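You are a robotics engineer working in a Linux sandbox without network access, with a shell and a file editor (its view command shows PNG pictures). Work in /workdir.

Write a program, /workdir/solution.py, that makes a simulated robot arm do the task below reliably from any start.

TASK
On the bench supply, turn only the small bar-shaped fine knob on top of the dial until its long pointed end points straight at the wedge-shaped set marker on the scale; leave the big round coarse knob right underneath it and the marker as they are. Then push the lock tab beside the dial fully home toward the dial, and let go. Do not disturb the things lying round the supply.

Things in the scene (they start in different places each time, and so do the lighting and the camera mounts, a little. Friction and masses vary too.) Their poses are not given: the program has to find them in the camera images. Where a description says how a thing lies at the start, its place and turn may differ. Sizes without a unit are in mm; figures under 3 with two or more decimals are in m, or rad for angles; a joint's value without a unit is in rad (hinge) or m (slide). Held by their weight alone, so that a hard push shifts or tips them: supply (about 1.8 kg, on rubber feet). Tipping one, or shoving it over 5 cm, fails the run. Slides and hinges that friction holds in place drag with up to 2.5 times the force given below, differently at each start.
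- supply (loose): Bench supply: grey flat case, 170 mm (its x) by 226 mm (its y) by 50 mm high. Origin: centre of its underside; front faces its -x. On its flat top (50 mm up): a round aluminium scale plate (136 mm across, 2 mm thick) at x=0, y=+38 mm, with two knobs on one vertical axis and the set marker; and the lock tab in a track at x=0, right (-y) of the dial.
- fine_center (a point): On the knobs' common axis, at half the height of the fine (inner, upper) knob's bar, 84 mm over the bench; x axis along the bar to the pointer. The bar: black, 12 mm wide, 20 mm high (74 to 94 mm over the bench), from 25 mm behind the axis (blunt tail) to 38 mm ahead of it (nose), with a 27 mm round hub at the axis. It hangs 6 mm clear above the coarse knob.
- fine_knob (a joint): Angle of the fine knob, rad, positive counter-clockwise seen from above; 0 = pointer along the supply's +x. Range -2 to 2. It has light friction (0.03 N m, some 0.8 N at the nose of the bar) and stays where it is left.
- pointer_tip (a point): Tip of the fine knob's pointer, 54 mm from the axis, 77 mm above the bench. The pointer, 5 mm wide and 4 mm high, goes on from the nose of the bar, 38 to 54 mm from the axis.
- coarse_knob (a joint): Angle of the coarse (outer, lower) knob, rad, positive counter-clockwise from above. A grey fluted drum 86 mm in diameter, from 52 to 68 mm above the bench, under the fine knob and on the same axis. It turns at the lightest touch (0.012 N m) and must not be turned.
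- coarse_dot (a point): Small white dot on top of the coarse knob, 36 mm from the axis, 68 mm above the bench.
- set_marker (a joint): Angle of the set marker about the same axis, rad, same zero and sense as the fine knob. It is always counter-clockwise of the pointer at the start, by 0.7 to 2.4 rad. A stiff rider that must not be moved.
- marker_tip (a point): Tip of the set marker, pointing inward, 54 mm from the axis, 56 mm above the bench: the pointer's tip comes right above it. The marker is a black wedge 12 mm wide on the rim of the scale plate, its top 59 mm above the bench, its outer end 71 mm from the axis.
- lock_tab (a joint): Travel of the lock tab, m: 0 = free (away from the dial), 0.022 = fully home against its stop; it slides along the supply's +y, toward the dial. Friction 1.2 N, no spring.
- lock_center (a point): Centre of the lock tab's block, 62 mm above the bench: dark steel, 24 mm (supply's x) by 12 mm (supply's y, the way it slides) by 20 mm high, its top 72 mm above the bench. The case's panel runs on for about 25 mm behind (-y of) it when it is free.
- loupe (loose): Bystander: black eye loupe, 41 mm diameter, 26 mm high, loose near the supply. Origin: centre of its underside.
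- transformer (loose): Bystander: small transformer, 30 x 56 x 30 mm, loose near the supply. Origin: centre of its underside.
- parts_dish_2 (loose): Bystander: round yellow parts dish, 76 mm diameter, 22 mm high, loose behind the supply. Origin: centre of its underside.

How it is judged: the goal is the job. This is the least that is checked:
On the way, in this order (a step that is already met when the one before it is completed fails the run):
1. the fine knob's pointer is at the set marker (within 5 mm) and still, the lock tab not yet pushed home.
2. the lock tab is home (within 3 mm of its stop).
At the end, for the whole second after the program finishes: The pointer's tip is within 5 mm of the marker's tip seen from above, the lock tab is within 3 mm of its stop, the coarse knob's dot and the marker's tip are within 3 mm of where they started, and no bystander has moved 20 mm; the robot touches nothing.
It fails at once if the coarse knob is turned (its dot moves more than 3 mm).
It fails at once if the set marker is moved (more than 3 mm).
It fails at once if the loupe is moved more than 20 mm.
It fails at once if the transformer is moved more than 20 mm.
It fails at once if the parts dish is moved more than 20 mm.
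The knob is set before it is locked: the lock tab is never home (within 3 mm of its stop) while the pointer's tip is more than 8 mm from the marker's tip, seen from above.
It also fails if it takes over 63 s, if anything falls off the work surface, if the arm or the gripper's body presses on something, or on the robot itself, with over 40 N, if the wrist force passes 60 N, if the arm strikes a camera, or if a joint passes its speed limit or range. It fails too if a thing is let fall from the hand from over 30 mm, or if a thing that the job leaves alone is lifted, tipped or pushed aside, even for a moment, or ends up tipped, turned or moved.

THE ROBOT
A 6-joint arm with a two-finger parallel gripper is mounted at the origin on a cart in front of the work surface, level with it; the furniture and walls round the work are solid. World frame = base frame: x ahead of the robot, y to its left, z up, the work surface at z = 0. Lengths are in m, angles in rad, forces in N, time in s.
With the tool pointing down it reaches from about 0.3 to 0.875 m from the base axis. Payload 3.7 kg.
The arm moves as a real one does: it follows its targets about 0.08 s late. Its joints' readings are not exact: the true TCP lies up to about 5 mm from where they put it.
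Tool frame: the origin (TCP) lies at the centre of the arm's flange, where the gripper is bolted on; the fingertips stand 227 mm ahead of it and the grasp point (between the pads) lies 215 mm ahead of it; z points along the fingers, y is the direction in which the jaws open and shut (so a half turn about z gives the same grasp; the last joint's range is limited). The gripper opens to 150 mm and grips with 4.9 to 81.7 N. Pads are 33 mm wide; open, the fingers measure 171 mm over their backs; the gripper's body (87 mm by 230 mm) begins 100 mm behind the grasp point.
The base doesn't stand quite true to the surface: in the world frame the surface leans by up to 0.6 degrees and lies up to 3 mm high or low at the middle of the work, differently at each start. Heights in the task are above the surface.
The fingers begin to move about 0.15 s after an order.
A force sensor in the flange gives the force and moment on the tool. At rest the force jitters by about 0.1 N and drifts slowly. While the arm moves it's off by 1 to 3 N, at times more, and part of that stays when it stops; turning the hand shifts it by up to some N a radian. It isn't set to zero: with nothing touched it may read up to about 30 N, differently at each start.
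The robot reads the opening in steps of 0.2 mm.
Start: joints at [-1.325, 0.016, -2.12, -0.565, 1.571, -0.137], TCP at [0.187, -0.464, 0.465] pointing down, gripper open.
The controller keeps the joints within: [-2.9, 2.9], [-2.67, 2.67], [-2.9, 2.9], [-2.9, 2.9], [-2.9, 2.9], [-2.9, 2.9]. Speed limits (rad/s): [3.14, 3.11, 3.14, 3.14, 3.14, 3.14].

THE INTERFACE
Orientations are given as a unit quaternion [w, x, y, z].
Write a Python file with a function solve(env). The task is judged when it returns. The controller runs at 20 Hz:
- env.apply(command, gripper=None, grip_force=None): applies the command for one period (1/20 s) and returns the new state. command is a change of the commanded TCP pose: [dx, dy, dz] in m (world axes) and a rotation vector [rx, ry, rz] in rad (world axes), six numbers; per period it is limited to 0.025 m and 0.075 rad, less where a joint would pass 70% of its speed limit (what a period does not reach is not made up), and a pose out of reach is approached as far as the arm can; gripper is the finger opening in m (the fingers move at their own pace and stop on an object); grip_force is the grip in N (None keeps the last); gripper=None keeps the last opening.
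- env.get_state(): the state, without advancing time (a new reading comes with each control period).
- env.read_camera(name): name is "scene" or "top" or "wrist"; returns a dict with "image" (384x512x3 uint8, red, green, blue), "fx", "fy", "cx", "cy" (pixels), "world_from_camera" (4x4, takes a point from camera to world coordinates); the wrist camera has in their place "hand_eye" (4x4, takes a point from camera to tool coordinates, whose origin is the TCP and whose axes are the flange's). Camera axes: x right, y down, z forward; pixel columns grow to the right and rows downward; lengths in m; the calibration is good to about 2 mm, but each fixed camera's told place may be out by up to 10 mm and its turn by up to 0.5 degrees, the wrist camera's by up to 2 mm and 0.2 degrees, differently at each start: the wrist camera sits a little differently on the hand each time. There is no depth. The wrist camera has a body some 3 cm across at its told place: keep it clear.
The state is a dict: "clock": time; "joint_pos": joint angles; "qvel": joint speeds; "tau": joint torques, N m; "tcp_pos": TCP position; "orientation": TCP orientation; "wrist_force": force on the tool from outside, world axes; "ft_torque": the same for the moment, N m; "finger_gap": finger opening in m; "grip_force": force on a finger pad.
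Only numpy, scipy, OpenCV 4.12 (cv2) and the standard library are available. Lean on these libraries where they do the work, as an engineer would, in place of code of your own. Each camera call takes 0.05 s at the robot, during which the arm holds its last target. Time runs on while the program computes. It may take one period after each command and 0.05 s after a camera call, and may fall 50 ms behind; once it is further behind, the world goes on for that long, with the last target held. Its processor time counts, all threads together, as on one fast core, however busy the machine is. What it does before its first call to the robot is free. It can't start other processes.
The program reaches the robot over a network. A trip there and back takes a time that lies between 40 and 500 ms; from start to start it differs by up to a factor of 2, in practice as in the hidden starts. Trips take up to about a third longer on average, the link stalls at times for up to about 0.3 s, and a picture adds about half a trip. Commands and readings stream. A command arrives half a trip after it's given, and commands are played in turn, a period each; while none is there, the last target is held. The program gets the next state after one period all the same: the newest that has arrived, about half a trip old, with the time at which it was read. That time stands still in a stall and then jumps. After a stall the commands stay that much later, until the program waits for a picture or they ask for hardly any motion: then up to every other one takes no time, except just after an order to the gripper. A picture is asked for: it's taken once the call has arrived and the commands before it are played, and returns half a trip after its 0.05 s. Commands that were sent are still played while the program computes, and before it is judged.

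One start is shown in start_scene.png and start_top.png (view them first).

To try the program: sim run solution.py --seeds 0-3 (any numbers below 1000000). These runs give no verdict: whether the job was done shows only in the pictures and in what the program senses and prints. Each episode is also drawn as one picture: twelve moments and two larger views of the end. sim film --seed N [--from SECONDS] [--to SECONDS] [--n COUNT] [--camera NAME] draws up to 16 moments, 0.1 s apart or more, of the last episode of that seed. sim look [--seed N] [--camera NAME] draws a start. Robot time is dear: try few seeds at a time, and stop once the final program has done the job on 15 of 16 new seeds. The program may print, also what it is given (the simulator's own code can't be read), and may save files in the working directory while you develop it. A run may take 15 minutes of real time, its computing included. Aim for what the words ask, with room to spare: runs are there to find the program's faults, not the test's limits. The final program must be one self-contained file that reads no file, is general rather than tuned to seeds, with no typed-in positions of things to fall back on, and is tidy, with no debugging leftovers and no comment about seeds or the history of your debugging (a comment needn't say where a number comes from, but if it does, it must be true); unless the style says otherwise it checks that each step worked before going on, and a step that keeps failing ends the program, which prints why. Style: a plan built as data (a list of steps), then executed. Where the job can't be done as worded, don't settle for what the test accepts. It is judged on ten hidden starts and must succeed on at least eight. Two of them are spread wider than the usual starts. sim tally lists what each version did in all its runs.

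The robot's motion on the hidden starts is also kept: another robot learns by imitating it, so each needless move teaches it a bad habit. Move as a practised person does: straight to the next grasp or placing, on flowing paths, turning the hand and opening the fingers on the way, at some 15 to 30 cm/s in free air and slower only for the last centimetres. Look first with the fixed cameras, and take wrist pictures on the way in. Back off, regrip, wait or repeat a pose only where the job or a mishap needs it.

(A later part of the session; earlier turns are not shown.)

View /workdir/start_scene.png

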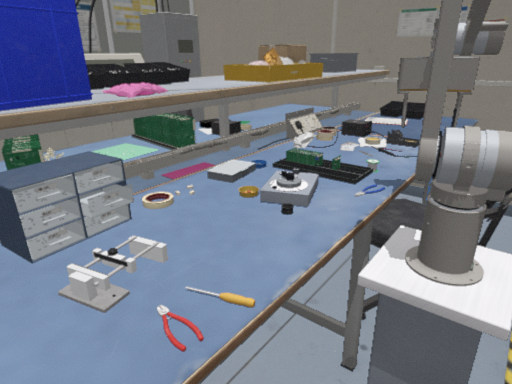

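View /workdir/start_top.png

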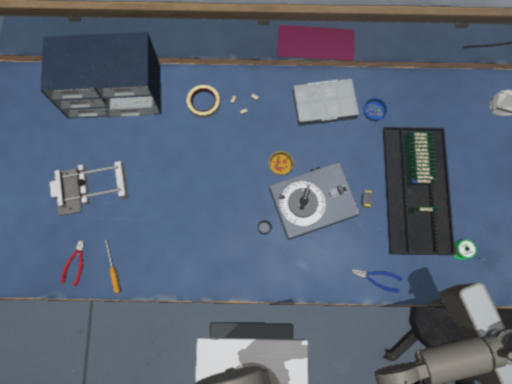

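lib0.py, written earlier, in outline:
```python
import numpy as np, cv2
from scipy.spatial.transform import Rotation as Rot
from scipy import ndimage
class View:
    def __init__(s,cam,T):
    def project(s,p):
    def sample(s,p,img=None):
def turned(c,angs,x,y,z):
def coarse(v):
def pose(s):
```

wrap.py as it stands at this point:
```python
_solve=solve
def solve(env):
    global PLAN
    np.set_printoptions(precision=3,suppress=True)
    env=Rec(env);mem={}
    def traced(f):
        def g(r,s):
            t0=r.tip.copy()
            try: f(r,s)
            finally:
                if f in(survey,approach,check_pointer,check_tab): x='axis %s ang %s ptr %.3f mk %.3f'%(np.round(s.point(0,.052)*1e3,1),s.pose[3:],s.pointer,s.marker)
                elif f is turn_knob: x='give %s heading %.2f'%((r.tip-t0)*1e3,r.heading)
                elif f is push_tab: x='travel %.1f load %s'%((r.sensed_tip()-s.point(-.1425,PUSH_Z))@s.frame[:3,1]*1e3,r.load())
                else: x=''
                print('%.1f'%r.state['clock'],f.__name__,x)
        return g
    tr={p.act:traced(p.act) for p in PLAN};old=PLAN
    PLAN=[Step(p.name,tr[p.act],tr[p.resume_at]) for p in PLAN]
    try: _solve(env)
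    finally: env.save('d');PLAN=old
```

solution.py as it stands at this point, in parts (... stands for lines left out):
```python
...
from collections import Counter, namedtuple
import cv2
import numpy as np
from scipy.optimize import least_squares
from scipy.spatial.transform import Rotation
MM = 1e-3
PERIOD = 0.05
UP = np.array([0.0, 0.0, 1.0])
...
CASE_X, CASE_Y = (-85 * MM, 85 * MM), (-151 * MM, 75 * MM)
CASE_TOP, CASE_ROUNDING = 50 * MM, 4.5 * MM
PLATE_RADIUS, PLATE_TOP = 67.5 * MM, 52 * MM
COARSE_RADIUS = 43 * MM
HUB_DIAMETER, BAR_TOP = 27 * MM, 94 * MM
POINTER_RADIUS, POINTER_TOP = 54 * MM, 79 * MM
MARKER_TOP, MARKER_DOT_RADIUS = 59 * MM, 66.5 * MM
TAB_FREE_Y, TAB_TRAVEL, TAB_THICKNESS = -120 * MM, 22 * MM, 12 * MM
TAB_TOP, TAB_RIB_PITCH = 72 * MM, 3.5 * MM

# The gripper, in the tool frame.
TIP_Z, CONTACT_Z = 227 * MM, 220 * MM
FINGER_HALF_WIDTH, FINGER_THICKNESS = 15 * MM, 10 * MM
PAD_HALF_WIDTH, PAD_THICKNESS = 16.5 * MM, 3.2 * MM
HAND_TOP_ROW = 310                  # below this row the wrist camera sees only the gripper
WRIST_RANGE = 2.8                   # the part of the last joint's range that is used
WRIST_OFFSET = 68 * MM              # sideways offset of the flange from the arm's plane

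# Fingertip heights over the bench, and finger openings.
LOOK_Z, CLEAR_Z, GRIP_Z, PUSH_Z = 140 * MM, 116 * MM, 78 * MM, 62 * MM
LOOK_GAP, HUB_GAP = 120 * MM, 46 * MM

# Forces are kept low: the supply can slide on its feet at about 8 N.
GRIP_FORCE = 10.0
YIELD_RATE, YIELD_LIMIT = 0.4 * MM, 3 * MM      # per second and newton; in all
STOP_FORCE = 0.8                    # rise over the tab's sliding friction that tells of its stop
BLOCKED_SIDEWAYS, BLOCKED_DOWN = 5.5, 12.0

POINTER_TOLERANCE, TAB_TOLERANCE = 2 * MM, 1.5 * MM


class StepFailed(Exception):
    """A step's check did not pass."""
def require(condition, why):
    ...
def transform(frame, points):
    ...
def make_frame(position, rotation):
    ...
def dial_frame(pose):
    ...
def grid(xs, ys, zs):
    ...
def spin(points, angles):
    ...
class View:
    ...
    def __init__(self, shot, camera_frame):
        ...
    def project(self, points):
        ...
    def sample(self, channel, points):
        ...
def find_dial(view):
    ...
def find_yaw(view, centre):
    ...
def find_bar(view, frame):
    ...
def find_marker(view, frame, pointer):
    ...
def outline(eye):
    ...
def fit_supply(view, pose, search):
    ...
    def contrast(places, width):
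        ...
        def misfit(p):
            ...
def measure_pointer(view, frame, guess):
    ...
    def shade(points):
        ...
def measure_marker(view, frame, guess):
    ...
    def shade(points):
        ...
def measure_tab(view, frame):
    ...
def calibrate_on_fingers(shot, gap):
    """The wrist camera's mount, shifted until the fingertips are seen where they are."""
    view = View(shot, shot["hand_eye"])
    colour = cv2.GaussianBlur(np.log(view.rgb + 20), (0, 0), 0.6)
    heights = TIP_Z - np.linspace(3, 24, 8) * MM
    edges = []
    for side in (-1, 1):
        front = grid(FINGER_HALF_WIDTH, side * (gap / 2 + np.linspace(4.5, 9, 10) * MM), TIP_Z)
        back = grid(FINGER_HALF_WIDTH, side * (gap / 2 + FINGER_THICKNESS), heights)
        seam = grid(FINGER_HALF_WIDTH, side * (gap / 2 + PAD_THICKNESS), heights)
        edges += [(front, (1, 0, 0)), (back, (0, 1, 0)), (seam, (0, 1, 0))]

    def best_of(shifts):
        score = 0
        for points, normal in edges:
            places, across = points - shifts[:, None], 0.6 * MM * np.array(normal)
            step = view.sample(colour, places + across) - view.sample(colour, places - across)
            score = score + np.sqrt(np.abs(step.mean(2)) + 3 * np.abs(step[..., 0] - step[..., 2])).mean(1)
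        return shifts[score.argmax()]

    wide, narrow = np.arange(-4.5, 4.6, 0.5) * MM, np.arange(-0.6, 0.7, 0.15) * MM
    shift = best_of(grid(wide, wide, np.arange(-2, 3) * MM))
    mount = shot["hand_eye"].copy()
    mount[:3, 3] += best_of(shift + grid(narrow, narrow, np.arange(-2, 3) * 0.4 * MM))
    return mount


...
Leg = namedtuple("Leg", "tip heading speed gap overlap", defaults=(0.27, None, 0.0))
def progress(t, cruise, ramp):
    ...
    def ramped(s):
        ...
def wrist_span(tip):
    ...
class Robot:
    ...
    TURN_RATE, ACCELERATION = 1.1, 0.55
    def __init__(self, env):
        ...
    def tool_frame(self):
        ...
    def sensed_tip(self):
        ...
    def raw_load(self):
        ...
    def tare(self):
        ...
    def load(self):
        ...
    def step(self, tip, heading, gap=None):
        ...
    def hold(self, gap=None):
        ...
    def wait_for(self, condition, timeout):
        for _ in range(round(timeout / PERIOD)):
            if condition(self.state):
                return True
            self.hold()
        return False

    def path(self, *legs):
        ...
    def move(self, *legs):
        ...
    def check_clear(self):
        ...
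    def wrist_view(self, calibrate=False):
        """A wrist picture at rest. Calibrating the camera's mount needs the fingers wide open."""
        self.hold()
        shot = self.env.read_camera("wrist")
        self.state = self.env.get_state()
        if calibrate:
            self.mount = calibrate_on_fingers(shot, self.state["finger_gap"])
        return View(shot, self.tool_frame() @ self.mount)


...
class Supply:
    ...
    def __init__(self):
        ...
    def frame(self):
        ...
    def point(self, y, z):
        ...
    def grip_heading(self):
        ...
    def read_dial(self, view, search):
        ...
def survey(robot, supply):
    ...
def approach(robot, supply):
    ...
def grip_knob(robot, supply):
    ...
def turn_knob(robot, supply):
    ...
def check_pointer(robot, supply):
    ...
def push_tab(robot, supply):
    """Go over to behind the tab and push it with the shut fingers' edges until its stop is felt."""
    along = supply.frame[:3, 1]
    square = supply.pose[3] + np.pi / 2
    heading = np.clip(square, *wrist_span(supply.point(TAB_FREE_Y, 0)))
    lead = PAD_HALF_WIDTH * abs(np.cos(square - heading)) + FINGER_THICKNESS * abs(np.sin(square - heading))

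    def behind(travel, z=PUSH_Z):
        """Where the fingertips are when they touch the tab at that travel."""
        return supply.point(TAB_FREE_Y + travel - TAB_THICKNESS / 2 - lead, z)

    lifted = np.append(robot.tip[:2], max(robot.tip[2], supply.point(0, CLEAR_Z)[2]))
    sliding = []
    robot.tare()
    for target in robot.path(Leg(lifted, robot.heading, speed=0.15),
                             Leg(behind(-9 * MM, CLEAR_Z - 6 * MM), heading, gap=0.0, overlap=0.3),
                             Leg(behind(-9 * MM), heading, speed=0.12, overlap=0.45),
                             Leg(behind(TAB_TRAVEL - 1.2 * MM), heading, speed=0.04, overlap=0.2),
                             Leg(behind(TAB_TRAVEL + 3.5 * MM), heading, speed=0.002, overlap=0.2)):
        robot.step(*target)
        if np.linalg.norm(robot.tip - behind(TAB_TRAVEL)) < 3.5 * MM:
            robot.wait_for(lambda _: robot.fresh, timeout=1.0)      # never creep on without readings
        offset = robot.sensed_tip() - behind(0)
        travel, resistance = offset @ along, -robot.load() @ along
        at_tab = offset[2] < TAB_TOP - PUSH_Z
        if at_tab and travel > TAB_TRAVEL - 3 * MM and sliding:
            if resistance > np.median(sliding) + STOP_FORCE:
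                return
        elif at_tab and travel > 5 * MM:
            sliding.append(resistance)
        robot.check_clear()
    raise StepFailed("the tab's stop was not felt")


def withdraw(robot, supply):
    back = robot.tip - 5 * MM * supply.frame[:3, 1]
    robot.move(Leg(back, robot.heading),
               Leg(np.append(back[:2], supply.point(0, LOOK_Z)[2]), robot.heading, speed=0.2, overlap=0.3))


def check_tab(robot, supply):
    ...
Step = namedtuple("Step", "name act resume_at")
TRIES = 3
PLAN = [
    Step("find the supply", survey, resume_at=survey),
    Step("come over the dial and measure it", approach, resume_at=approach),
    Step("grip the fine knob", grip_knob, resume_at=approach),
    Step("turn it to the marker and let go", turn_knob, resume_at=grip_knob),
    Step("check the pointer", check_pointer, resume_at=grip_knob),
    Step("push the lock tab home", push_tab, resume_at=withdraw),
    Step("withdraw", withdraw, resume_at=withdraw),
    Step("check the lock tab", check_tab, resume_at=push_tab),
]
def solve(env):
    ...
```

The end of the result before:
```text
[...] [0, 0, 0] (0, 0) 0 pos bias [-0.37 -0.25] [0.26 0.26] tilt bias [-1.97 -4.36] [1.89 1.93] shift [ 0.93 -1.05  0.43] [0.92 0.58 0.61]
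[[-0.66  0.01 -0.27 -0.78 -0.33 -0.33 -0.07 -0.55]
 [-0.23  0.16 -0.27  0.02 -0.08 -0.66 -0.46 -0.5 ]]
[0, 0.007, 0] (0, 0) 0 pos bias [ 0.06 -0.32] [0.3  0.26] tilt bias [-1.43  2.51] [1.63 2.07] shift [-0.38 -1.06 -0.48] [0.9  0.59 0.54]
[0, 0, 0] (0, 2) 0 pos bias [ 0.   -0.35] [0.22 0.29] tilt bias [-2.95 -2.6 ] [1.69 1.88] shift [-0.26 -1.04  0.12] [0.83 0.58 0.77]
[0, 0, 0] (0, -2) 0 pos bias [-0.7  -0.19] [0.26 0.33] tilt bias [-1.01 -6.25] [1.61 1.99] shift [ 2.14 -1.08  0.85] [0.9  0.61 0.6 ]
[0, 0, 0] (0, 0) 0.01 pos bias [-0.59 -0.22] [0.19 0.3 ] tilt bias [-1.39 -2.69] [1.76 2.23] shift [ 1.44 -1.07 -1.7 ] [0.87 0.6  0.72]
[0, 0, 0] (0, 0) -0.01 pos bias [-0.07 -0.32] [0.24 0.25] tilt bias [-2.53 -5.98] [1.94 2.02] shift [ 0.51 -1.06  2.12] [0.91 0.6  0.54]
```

```bash
cd /workdir; sed -i 's/^print({.*//; s/^print(trial.*/trial([.004,.005,0]);trial([-.004,.005,0])/' t4.py; OMP_NUM_THREADS=1 python3 t4.py
```

```text
[0.004, 0.005, 0] (0, 0) 0 pos bias [-0.08 -0.53] [0.26 0.27] tilt bias [2.19 0.68] [1.92 1.91] shift [ 0.03 -0.29 -0.15] [0.88 0.53 0.96]
[-0.004, 0.005, 0] (0, 0) 0 pos bias [ 0.04 -0.09] [0.22 0.24] tilt bias [-5.4   0.74] [1.85 2.08] shift [ 0.06 -1.85 -0.27] [0.94 0.58 0.71]
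```

```bash
cd /workdir; python3 - <<'E'
s=open('solution.py').read()
def rep(a,b):
    global s
    assert s.count(a)==1,a
    s=s.replace(a,b)
rep('WRIST_RANGE = 2.8 ','CAMERA_PITCH = 0.005                # measured correction to the wrist camera\'s told aim, about the tool\'s y\nWRIST_RANGE = 2.8 ')
rep('''    view = View(shot, shot["hand_eye"])
''','''    mount = shot["hand_eye"].copy()
    mount[:3, :3] = Rotation.from_euler("y", CAMERA_PITCH).as_matrix() @ mount[:3, :3]
    view = View(shot, mount)
''')
rep('''    mount = shot["hand_eye"].copy()
    mount[:3, 3] +=''','''    mount[:3, 3] +=''')
rep('''YIELD_RATE, YIELD_LIMIT = 0.4 * MM, 3 * MM      # per second and newton; in all
STOP_FORCE = 0.8                    # rise over the tab's sliding friction that tells of its stop
BLOCKED_SIDEWAYS, BLOCKED_DOWN = 5.5, 12.0''','''YIELD_RATE = np.array([0.15, 0.15, 0.08]) * MM      # m/s per N; the arm is stiffest vertically
YIELD_LIMIT = 2 * MM
STOP_FORCE = 0.8                    # rise over the tab's sliding friction that tells of its stop
BLOCKED_SIDEWAYS, BLOCKED_DOWN = 7.0, 12.0''')
rep('''        self.hold()
        shot =''','''        self.hold()
        self.hold()
        shot =''')
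a=s.index("    sliding = []");b=s.index("def withdraw")
s=s[:a]+'''    sliding = []
    for target in robot.path(Leg(lifted, robot.heading, speed=0.15),
                             Leg(behind(-9 * MM, CLEAR_Z - 6 * MM), heading, gap=0.0, overlap=0.3),
                             Leg(behind(-9 * MM), heading, speed=0.12, overlap=0.45),
                             Leg(behind(TAB_TRAVEL - 0.6 * MM), heading, speed=0.04, overlap=0.2),
                             Leg(behind(TAB_TRAVEL + 3.5 * MM), heading, speed=0.0016, overlap=0.2)):
        robot.step(*target)
        if np.linalg.norm(robot.tip - behind(TAB_TRAVEL)) < 3.5 * MM:
            robot.wait_for(lambda _: robot.fresh, timeout=1.0)      # don't creep on without readings
        offset = robot.sensed_tip() - behind(0)
        if PUSH_Z + offset[2] > TAB_TOP + 2 * MM:
            robot.tare()                                            # the zero shifts while the hand turns
            continue
        travel, resistance = offset @ along, -robot.load() @ along
        if travel > TAB_TRAVEL - 3 * MM and sliding:
            if resistance > np.median(sliding) + STOP_FORCE:
                return
        elif travel > 5 * MM:
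            sliding.append(resistance)
        robot.check_clear()
    raise StepFailed("the tab's stop was not felt")


'''+s[b:]
open('solution.py','w').write(s)
w=open('wrap.py').read()
w=w.replace("    try: _solve(env)\n","""    try:
        _solve(env)
        r,s=mem['rs'];r.move(Leg(*mem['look'],gap=LOOK_GAP));r.move(Leg(*mem['look']));v=r.wrist_view();p=fit_supply(v,s.pose,.004)
        def dot(v,F):
            a=np.arange(0,6.283,.004);ring=spin([(.004,0,0)],np.arange(0,6.28,.785))[:,0];c=np.array([.036,0,.068])
            f=lambda q:v.sample(v.log_grey,transform(F,spin(q,a)))
            return a[(f(c+.25*ring).mean(1)-f(c+ring).max(1)).argmax()]
        n,w0,s0,_=env.pics[1];T=make_frame(s0['tcp_pos'],Rotation.from_quat(s0['orientation'],scalar_first=True));v0=View(w0,T@r.mount);F0=dial_frame(fit_supply(v0,p,.004));F=dial_frame(p)
        pp=measure_pointer(v,F,s.marker);mm=measure_marker(v,F,s.marker)
        print('AUDIT supply moved',(transform(F,(0,0,.052))-transform(F0,(0,0,.052)))*1e3,'dot %.3f -> %.3f'%(dot(v0,F0),dot(v,F)),'marker %.3f -> %.3f'%(measure_marker(v0,F0,mm),mm),'tab %.1f'%(measure_tab(mem['tabview'],s.frame)*1e3))
""").replace("t0=r.tip.copy()","t0=r.tip.copy();mem['rs']=r,s").replace("                if f in(","""                if f is approach: mem['look']=(r.tip.copy(),r.heading)
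                if f is check_tab:
                    n,w0,s0,_=env.pics[-1];mem['tabview']=View(w0,r.tool_frame()@r.mount)
                if f in(""")
open('wrap.py','w').write(w)
E
cat solution.py rec.py wrap.py > dev.py; sim run dev.py --seeds 9-12; python3 pl.py d 4; python3 -c "
import cv2,numpy as np
a=cv2.imread('m0.png');cv2.imwrite('m0.png',np.vstack([a[[*range(0,280),*range(840,1120)],:1800],a[[*range(0,280),*range(840,1120)],1800:]]))"
```

View /workdir/m0.png

```text
seed 9: ran (17.71 s, 0.25 s of it while the program computed)
  peaks (forces smoothed over 0.04 s; joint_speed as a share of its limit): {'wrist_N': 6.98, 'joint_speed': 0.41}
  printed:
    0.0 survey axis [600.  -8.  52.] ang [0.332 0.    0.   ] ptr -0.720 mk 1.040
    3.6 approach axis [588.1  -8.8  49.2] ang [0.338 0.001 0.012] ptr -0.724 mk 1.034
    5.0 grip_knob 
    7.7 turn_knob give [ 0.678  0.768 -0.348] heading 1.37
    8.1 check_pointer axis [588.5  -9.2  49.2] ang [ 0.339 -0.     0.011] ptr 1.028 mk 1.022
    11.6 push_tab travel 22.6 load [ 2.529 -4.111 -0.393]
    12.5 withdraw 
    12.8 check_tab axis [588.2  -8.9  51.6] ang [0.34  0.017 0.025] ptr 1.028 mk 1.022
    Done: the pointer is at the marker and the lock tab is home.
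    AUDIT supply moved [ 0.063  0.022 -0.048] dot 1.092 -> 1.288 marker 1.034 -> 1.034 tab 22.7
seed 10: ran (17.47 s, 0.26 s of it while the program computed)
  peaks (forces smoothed over 0.04 s; joint_speed as a share of its limit): {'wrist_N': 6.97, 'joint_speed': 0.43}
  printed:
    0.0 survey axis [546.  90.  52.] ang [-0.122  0.     0.   ] ptr -0.860 mk 0.340
    3.6 approach axis [543.3  89.7  53.9] ang [-0.115  0.015  0.013] ptr -0.885 mk 0.334
    5.1 grip_knob 
    7.2 turn_knob give [ 0.826  0.465 -0.395] heading 0.22
    7.5 check_pointer axis [543.1  89.9  54.2] ang [-0.114  0.01   0.014] ptr 0.334 mk 0.322
    11.4 push_tab travel 22.4 load [-1.646 -3.949  0.777]
    12.3 withdraw 
    12.6 check_tab axis [542.2  90.2  55.1] ang [-0.113  0.021  0.011] ptr 0.334 mk 0.322
    Done: the pointer is at the marker and the lock tab is home.
    AUDIT supply moved [0.037 0.118 0.017] dot 0.548 -> 2.512 marker 0.334 -> 0.334 tab 21.8
seed 11: ran (18.47 s, 0.25 s of it while the program computed)
  peaks (forces smoothed over 0.04 s; joint_speed as a share of its limit): {'wrist_N': 8.89, 'joint_speed': 0.46}
  printed:
    0.0 survey axis [528.  36.  52.] ang [-0.471  0.     0.   ] ptr -1.160 mk 1.030
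    3.5 approach axis [539.4  39.3  49. ] ang [-0.469  0.     0.002] ptr -1.179 mk 1.039
    5.1 grip_knob 
    8.2 turn_knob give [ 0.709 -0.234 -0.461] heading 0.57
    8.5 check_pointer axis [539.6  39.   48.7] ang [-0.469 -0.002  0.003] ptr 1.039 mk 1.036
    11.9 push_tab travel 22.6 load [-0.151 -3.406  0.714]
    12.8 withdraw 
    13.3 check_tab axis [539.2  39.5  49.3] ang [-0.47   0.006  0.001] ptr 1.039 mk 1.036
    Done: the pointer is at the marker and the lock tab is home.
    AUDIT supply moved [-0.176  0.079 -0.165] dot 4.952 -> 4.984 marker 1.039 -> 1.039 tab 21.7
seed 12: ran (18.47 s, 0.23 s of it while the program computed)
  peaks (forces smoothed over 0.04 s; joint_speed as a share of its limit): {'wrist_N': 9.96, 'joint_speed': 0.45}
  printed:
    0.0 survey axis [514.  76.  52.] ang [-0.332  0.     0.   ] ptr -1.020 mk 0.410
    3.7 approach axis [509.1  71.4  51.9] ang [-0.311  0.004 -0.001] ptr -1.019 mk 0.422
    5.1 grip_knob 
    7.5 turn_knob give [ 0.976  0.267 -0.639] heading 0.11
    7.9 check_pointer axis [509.   71.2  51.9] ang [-0.309  0.     0.003] ptr 0.417 mk 0.407
    12.0 push_tab travel 23.0 load [ 1.139 -4.931  1.928]
    12.9 withdraw 
    13.3 check_tab axis [508.7  71.6  52.8] ang [-0.309  0.013 -0.001] ptr 0.417 mk 0.407
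    Done: the pointer is at the marker and the lock tab is home.
    AUDIT supply moved [-0.104  0.08  -0.1  ] dot 0.496 -> 0.628 marker 0.422 -> 0.416 tab 22.3
seed 9 drawn, picture: /workdir/pics/film_14_9.png
seed 10 drawn, picture: /workdir/pics/film_14_10.png
seed 11 drawn, picture: /workdir/pics/film_14_11.png
seed 12 drawn, picture: /workdir/pics/film_14_12.png
4 run
```

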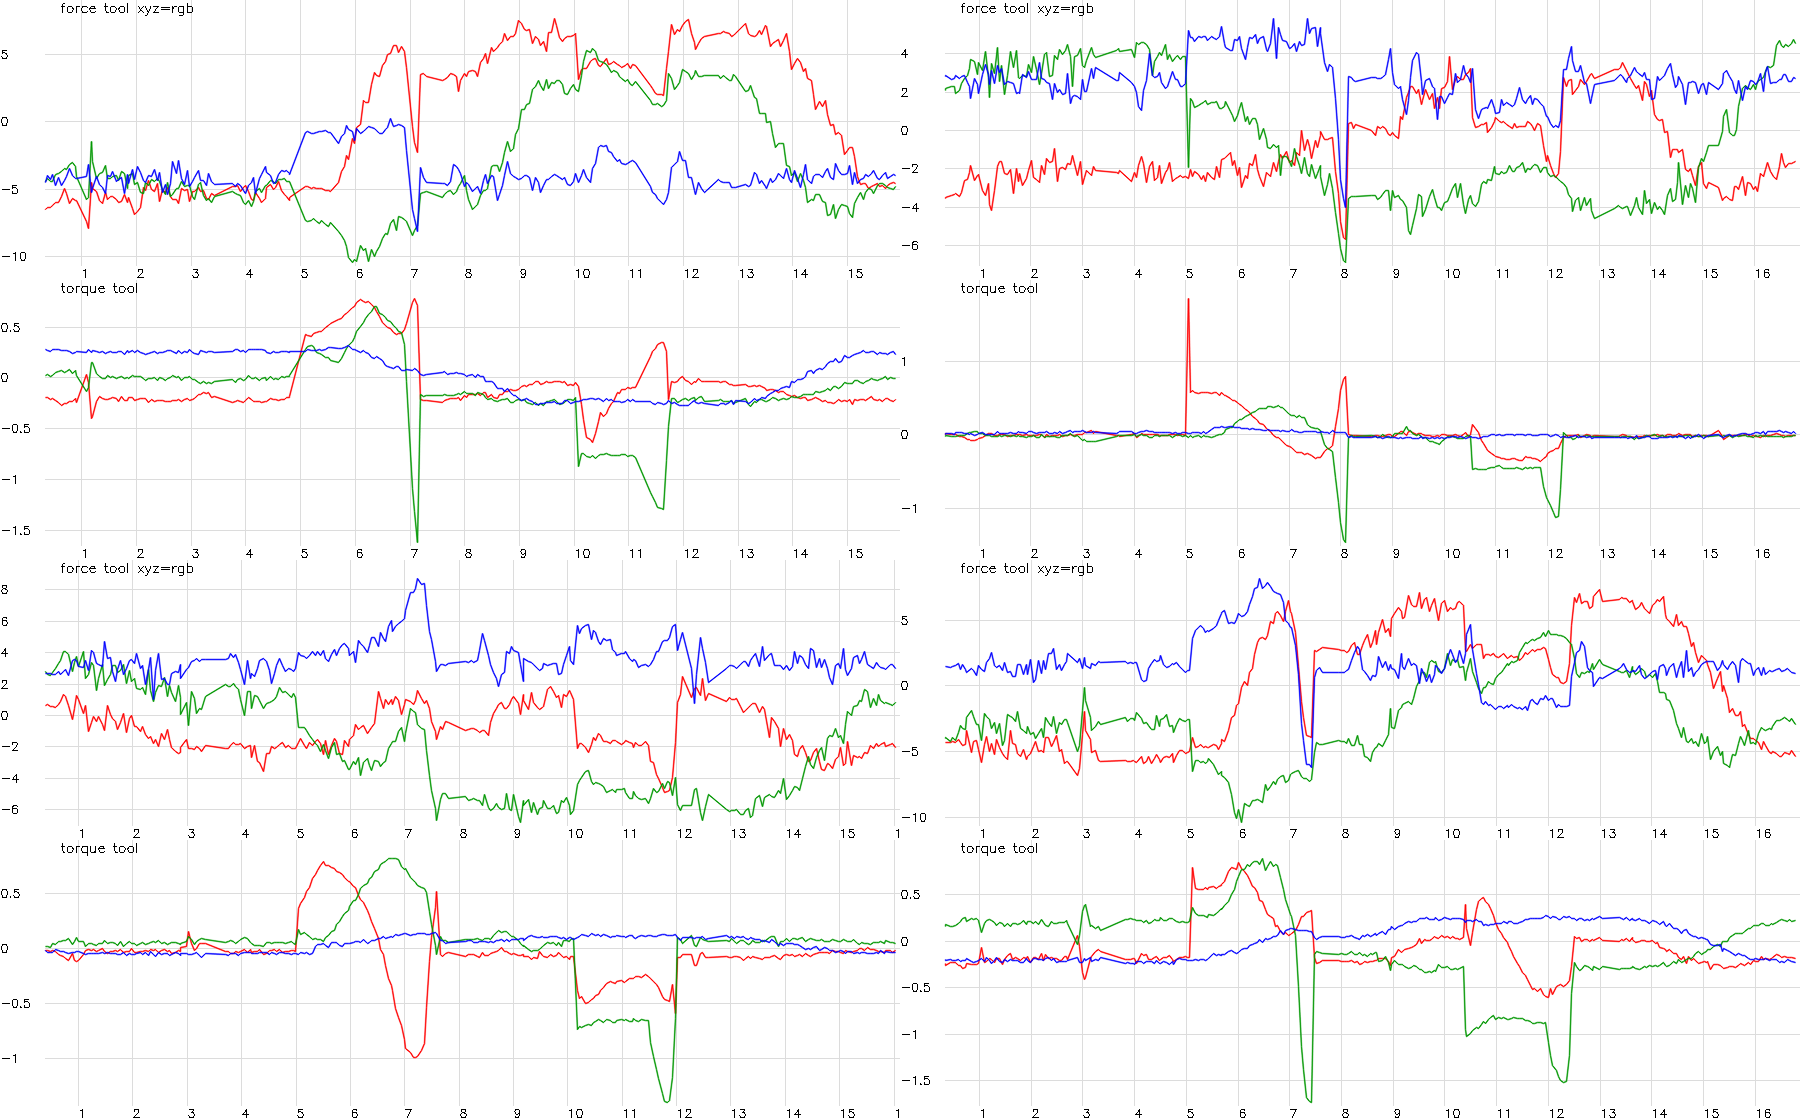

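```bash
cd /workdir; cat > t5.py <<'E'
from solution import *
import pickle,glob,sys
from lib0 import pose as P
rows=[]
for f in sorted(glob.glob('data/d_*'))[-8:]:
    d=pickle.load(open(f,'rb'));c=d['pics'][0][1];v=View(c,c['world_from_camera']);ce=find_dial(v);q=np.r_[ce,find_yaw(v,ce),0,0];H=None;row=[];o=[]
    for n,w,s,i in d['pics'][1:]:
        if H is None: H=calibrate_on_fingers(w,s['finger_gap'])
        v=View(w,P(s)@H);q=fit_supply(v,q,.028);F=dial_frame(q);r=.0005
        A=F@np.array([[0,-r,.05],[-r,0,.05],[0,0,.068],[0,0,1]])
        row.append(cv2.warpPerspective(w['image'][...,::-1],v.matrix@A,(200,200),flags=cv2.INTER_CUBIC|cv2.WARP_INVERSE_MAP))
        a=np.arange(0,6.283,.004);ring=spin([(.004,0,0)],np.arange(0,6.28,.785))[:,0];cc=np.array([.036,0,.068]);g=lambda p:v.sample(v.log_grey,transform(F,spin(p,a)))
        sc=g(cc+.25*ring).mean(1)-g(cc+ring).max(1);o.append('%.3f(%.2f)'%(a[sc.argmax()],sc.max()))
    print(o);rows.append(np.vstack(row+[row[0]*0]*(4-len(row))))
cv2.imwrite('m.png',np.hstack(rows))
E
python3 t5.py
```

View /workdir/m.png

```text
['6.100(0.43)', '6.096(0.22)', '6.108(0.12)']
['6.028(0.17)', '6.000(0.52)', '6.012(0.09)']
['0.532(0.35)', '0.516(0.37)', '0.508(0.29)']
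['4.792(0.47)', '4.800(0.52)', '4.800(0.25)']
['0.548(0.13)', '0.580(0.57)', '0.640(0.13)', '2.512(0.00)']
['4.948(0.13)', '4.960(0.37)', '4.992(0.47)', '4.984(0.37)']
['1.092(0.31)', '4.520(0.00)', '1.776(0.00)', '1.288(0.09)']
['0.496(0.26)', '4.724(0.01)', '1.468(0.00)', '0.628(0.42)']
```

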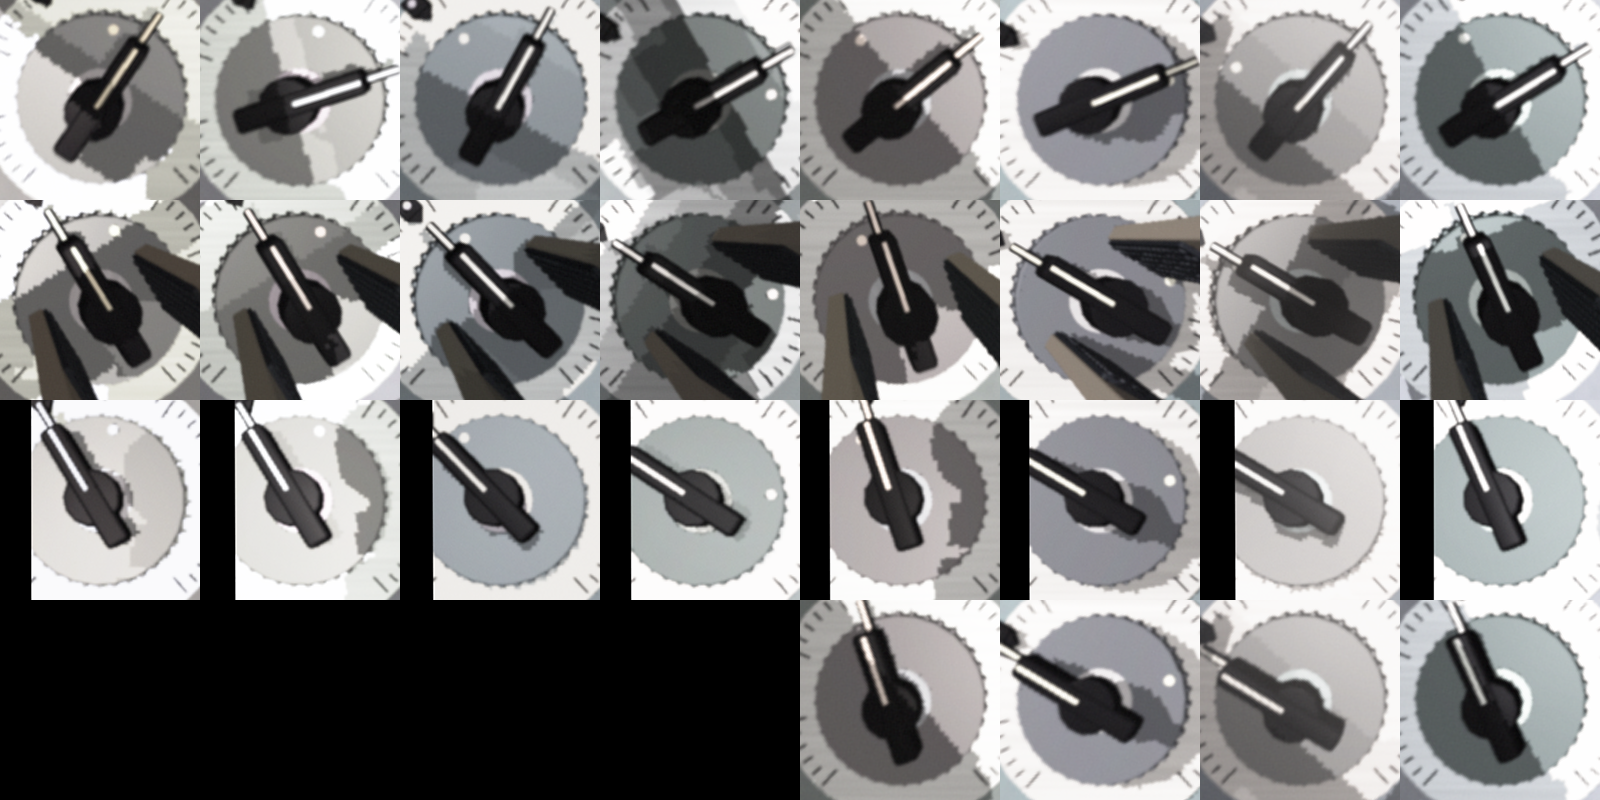

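```bash
cd /workdir; python3 - <<'E'
s=open('solution.py').read()
def rep(a,b):
    global s
    assert s.count(a)==1,a
    s=s.replace(a,b)
rep("YIELD_RATE = np.array([0.15, 0.15, 0.08]) * MM      # m/s per N; the arm is stiffest vertically","YIELD_RATE = np.array([0.15, 0.15, 0.0]) * MM       # m/s per N, sideways only")
open('solution.py','w').write(s)
E
cat solution.py rec.py wrap.py > dev.py; sim run dev.py --seeds 13-15; python3 pl.py d 3; python3 -c "
import cv2,numpy as np
a=cv2.imread('m0.png');a=a[[*range(0,280),*range(840,1120)]];cv2.imwrite('m0.png',np.vstack([a[:,:1800],np.hstack([a[:,1800:],a[:,1800:]*0])]))"
```

```bash
cd /workdir; mkdir -p tops; for s in $(seq 100 147); do p=$(sim look --seed $s --camera top | awk '{print $2}'); mv $p tops/$s.png; done
cat > t6.py <<'E'
from solution import *
import solution,pickle,glob
c=pickle.load(open(sorted(glob.glob('data/p0*'))[0],'rb'))['top'];out=[];R=[]
mt=cv2.matchTemplate;keep={}
def spy(*a): keep['m']=mt(*a);return keep['m']
cv2.matchTemplate=spy
for f in sorted(glob.glob('tops/*')):
    c['image']=cv2.imread(f)[...,::-1];v=View(c,c['world_from_camera']);ce=find_dial(v);m=keep['m'].copy();b=m.max();j,i=np.unravel_index(m.argmax(),m.shape);m[max(j-20,0):j+20,max(i-20,0):i+20]=0
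    F=dial_frame(np.r_[ce,find_yaw(v,ce),0,0]);p=find_bar(v,F);k=find_marker(v,F,p);R.append([int(f[5:8]),*ce[:2],np.arctan2(F[1,0],F[0,0]),p,k,k-p,b,m.max()])
    r=.0012;A=F@np.array([[0,-r,.1],[-r,0,.085],[0,0,.06],[0,0,1]]);M=v.matrix@A
    im=cv2.warpPerspective(c['image'][...,::-1],M,(210,166),flags=cv2.INTER_CUBIC|cv2.WARP_INVERSE_MAP)
    for a,rr,z,col in((p,.054,.079,(0,0,255)),(k,.076,.059,(0,255,0))):
        u=np.linalg.inv(M)@np.r_[v.project(transform(F,(rr*np.cos(a),rr*np.sin(a),z))),1];cv2.circle(im,tuple((u[:2]/u[2]).round().astype(int)),2,col,-1)
    out.append(im)
np.set_printoptions(precision=2,suppress=True);R=np.array(R);print(R.min(0),R.max(0),sep='\n');print(R[np.unique(np.r_[R.argmin(0),R.argmax(0)])])
cv2.imwrite('m.png',np.vstack([np.hstack(out[i:i+8]) for i in range(0,48,8)]))
E
python3 t6.py
```

View /workdir/m0.png

View /workdir/m.png

```text
seed 13: stopped at 6.52 s: the program stopped with an error, or used up its computing time (6.52 s, 0.28 s of it while the program computed)
  peaks (forces smoothed over 0.04 s; joint_speed as a share of its limit): {'wrist_N': 2.13, 'joint_speed': 0.21}
  printed:
    Traceback (most recent call last):
      File "/workdir/dev.py", line 599, in solve
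        pp=measure_pointer(v,F,s.marker);mm=measure_marker(v,F,s.marker)
      File "/workdir/dev.py", line 230, in measure_pointer
        require(scores[i, j] > 0.3, "the pointer's white line is not in the wrist view")
        ~~~~~~~^^^^^^^^^^^^^^^^^^^^^^^^^^^^^^^^^^^^^^^^^^^^^^^^^^^^^^^^^^^^^^^^^^^^^^^^^
      File "/workdir/dev.py", line 60, in require
        raise StepFailed(why)
    program.StepFailed: the pointer's white line is not in the wrist view
    0.0 survey axis [606. 172.  52.] ang [-0.14  0.    0.  ] ptr 0.520 mk 1.100
    3.9 approach axis [592.3 169.3  52.6] ang [-0.114  0.006  0.005] ptr 0.520 mk 1.100
    Could not come over the dial and measure it: the pointer's white line is not in the wrist view.
    4.6 approach axis [592.3 169.3  52.2] ang [-0.112  0.006  0.006] ptr 0.520 mk 1.100
    Could not come over the dial and measure it: the pointer's white line is not in the wrist view.
    5.4 approach axis [592.2 169.3  52.2] ang [-0.113  0.008  0.005] ptr 0.520 mk 1.100
    Giving up: could not come over the dial and measure it: the pointer's white line is not in the wrist view.
seed 14: ran (17.47 s, 0.28 s of it while the program computed)
  peaks (forces smoothed over 0.04 s; joint_speed as a share of its limit): {'wrist_N': 5.24, 'joint_speed': 0.43}
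  printed:
    0.0 survey axis [574.   4.  52.] ang [0.349 0.    0.   ] ptr -0.780 mk 0.730
    3.5 approach axis [571.8  -4.4  51.8] ang [0.351 0.004 0.001] ptr -0.785 mk 0.700
    5.0 grip_knob 
    7.4 turn_knob give [ 0.189 -0.31   0.   ] heading 1.05
    7.8 check_pointer axis [571.6  -5.1  51.7] ang [0.351 0.001 0.003] ptr 0.696 mk 0.694
    11.3 push_tab travel 22.3 load [ 0.841 -2.514 -1.451]
    12.2 withdraw 
    12.6 check_tab axis [571.   -4.9  52.3] ang [0.351 0.011 0.002] ptr 0.696 mk 0.694
    Done: the pointer is at the marker and the lock tab is home.
    AUDIT supply moved [-0.022  0.111 -0.116] dot 0.796 -> 0.912 marker 0.697 -> 0.700 tab 22.0
seed 15: ran (18.15 s, 0.26 s of it while the program computed)
  peaks (forces smoothed over 0.04 s; joint_speed as a share of its limit): {'wrist_N': 5.59, 'joint_speed': 0.42}
  printed:
    0.0 survey axis [646.  78.  52.] ang [-0.454  0.     0.   ] ptr -0.840 mk 0.340
    3.9 approach axis [643.9  76.   48.3] ang [-0.442  0.016  0.001] ptr -0.839 mk 0.340
    5.4 grip_knob 
    7.5 turn_knob give [-0.236 -0.026  0.   ] heading -0.10
    8.0 check_pointer axis [643.6  75.7  48.7] ang [-0.441  0.012  0.003] ptr 0.334 mk 0.328
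    11.9 push_tab travel 22.4 load [ 0.488 -3.847  2.305]
    12.8 withdraw 
    13.2 check_tab axis [643.   75.5  48.7] ang [-0.441  0.02   0.005] ptr 0.334 mk 0.328
    Done: the pointer is at the marker and the lock tab is home.
    AUDIT supply moved [-0.145  0.082  0.072] dot 0.668 -> 0.728 marker 0.337 -> 0.337 tab 22.3
seed 13 drawn, picture: /workdir/pics/film_17_13.png
seed 14 drawn, picture: /workdir/pics/film_17_14.png
seed 15 drawn, picture: /workdir/pics/film_17_15.png
3 run
```

```text
[100.     0.43  -0.1   -0.56  -1.28   0.2    0.52   0.62   0.31]
[147.     0.67   0.27   0.66   0.68   1.29   2.11   0.88   0.51]
[[100.     0.57   0.05  -0.28   0.64   1.16   0.52   0.82   0.34]
 [104.     0.61   0.01  -0.56  -0.98   0.87   1.85   0.81   0.37]
 [106.     0.59  -0.1   -0.31  -0.52   0.34   0.86   0.62   0.44]
 [111.     0.59  -0.05   0.17  -0.62   0.36   0.98   0.67   0.51]
 [115.     0.45  -0.04   0.03  -1.28   0.32   1.6    0.87   0.4 ]
 [116.     0.43   0.23   0.45  -0.88   0.76   1.64   0.81   0.44]
 [119.     0.65   0.17  -0.21  -0.68   0.2    0.88   0.86   0.4 ]
 [121.     0.64   0.05   0.21  -0.8    0.96   1.76   0.88   0.39]
 [125.     0.5    0.03  -0.4   -1.16   0.95   2.11   0.81   0.31]
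 [126.     0.58   0.27   0.61  -1.16   0.28   1.44   0.69   0.45]
 [132.     0.45   0.19   0.66  -0.62   0.75   1.37   0.74   0.46]
 [144.     0.67   0.09  -0.24   0.68   1.29   0.61   0.81   0.39]
 [147.     0.47   0.21   0.24  -0.64   0.49   1.13   0.83   0.4 ]]
```

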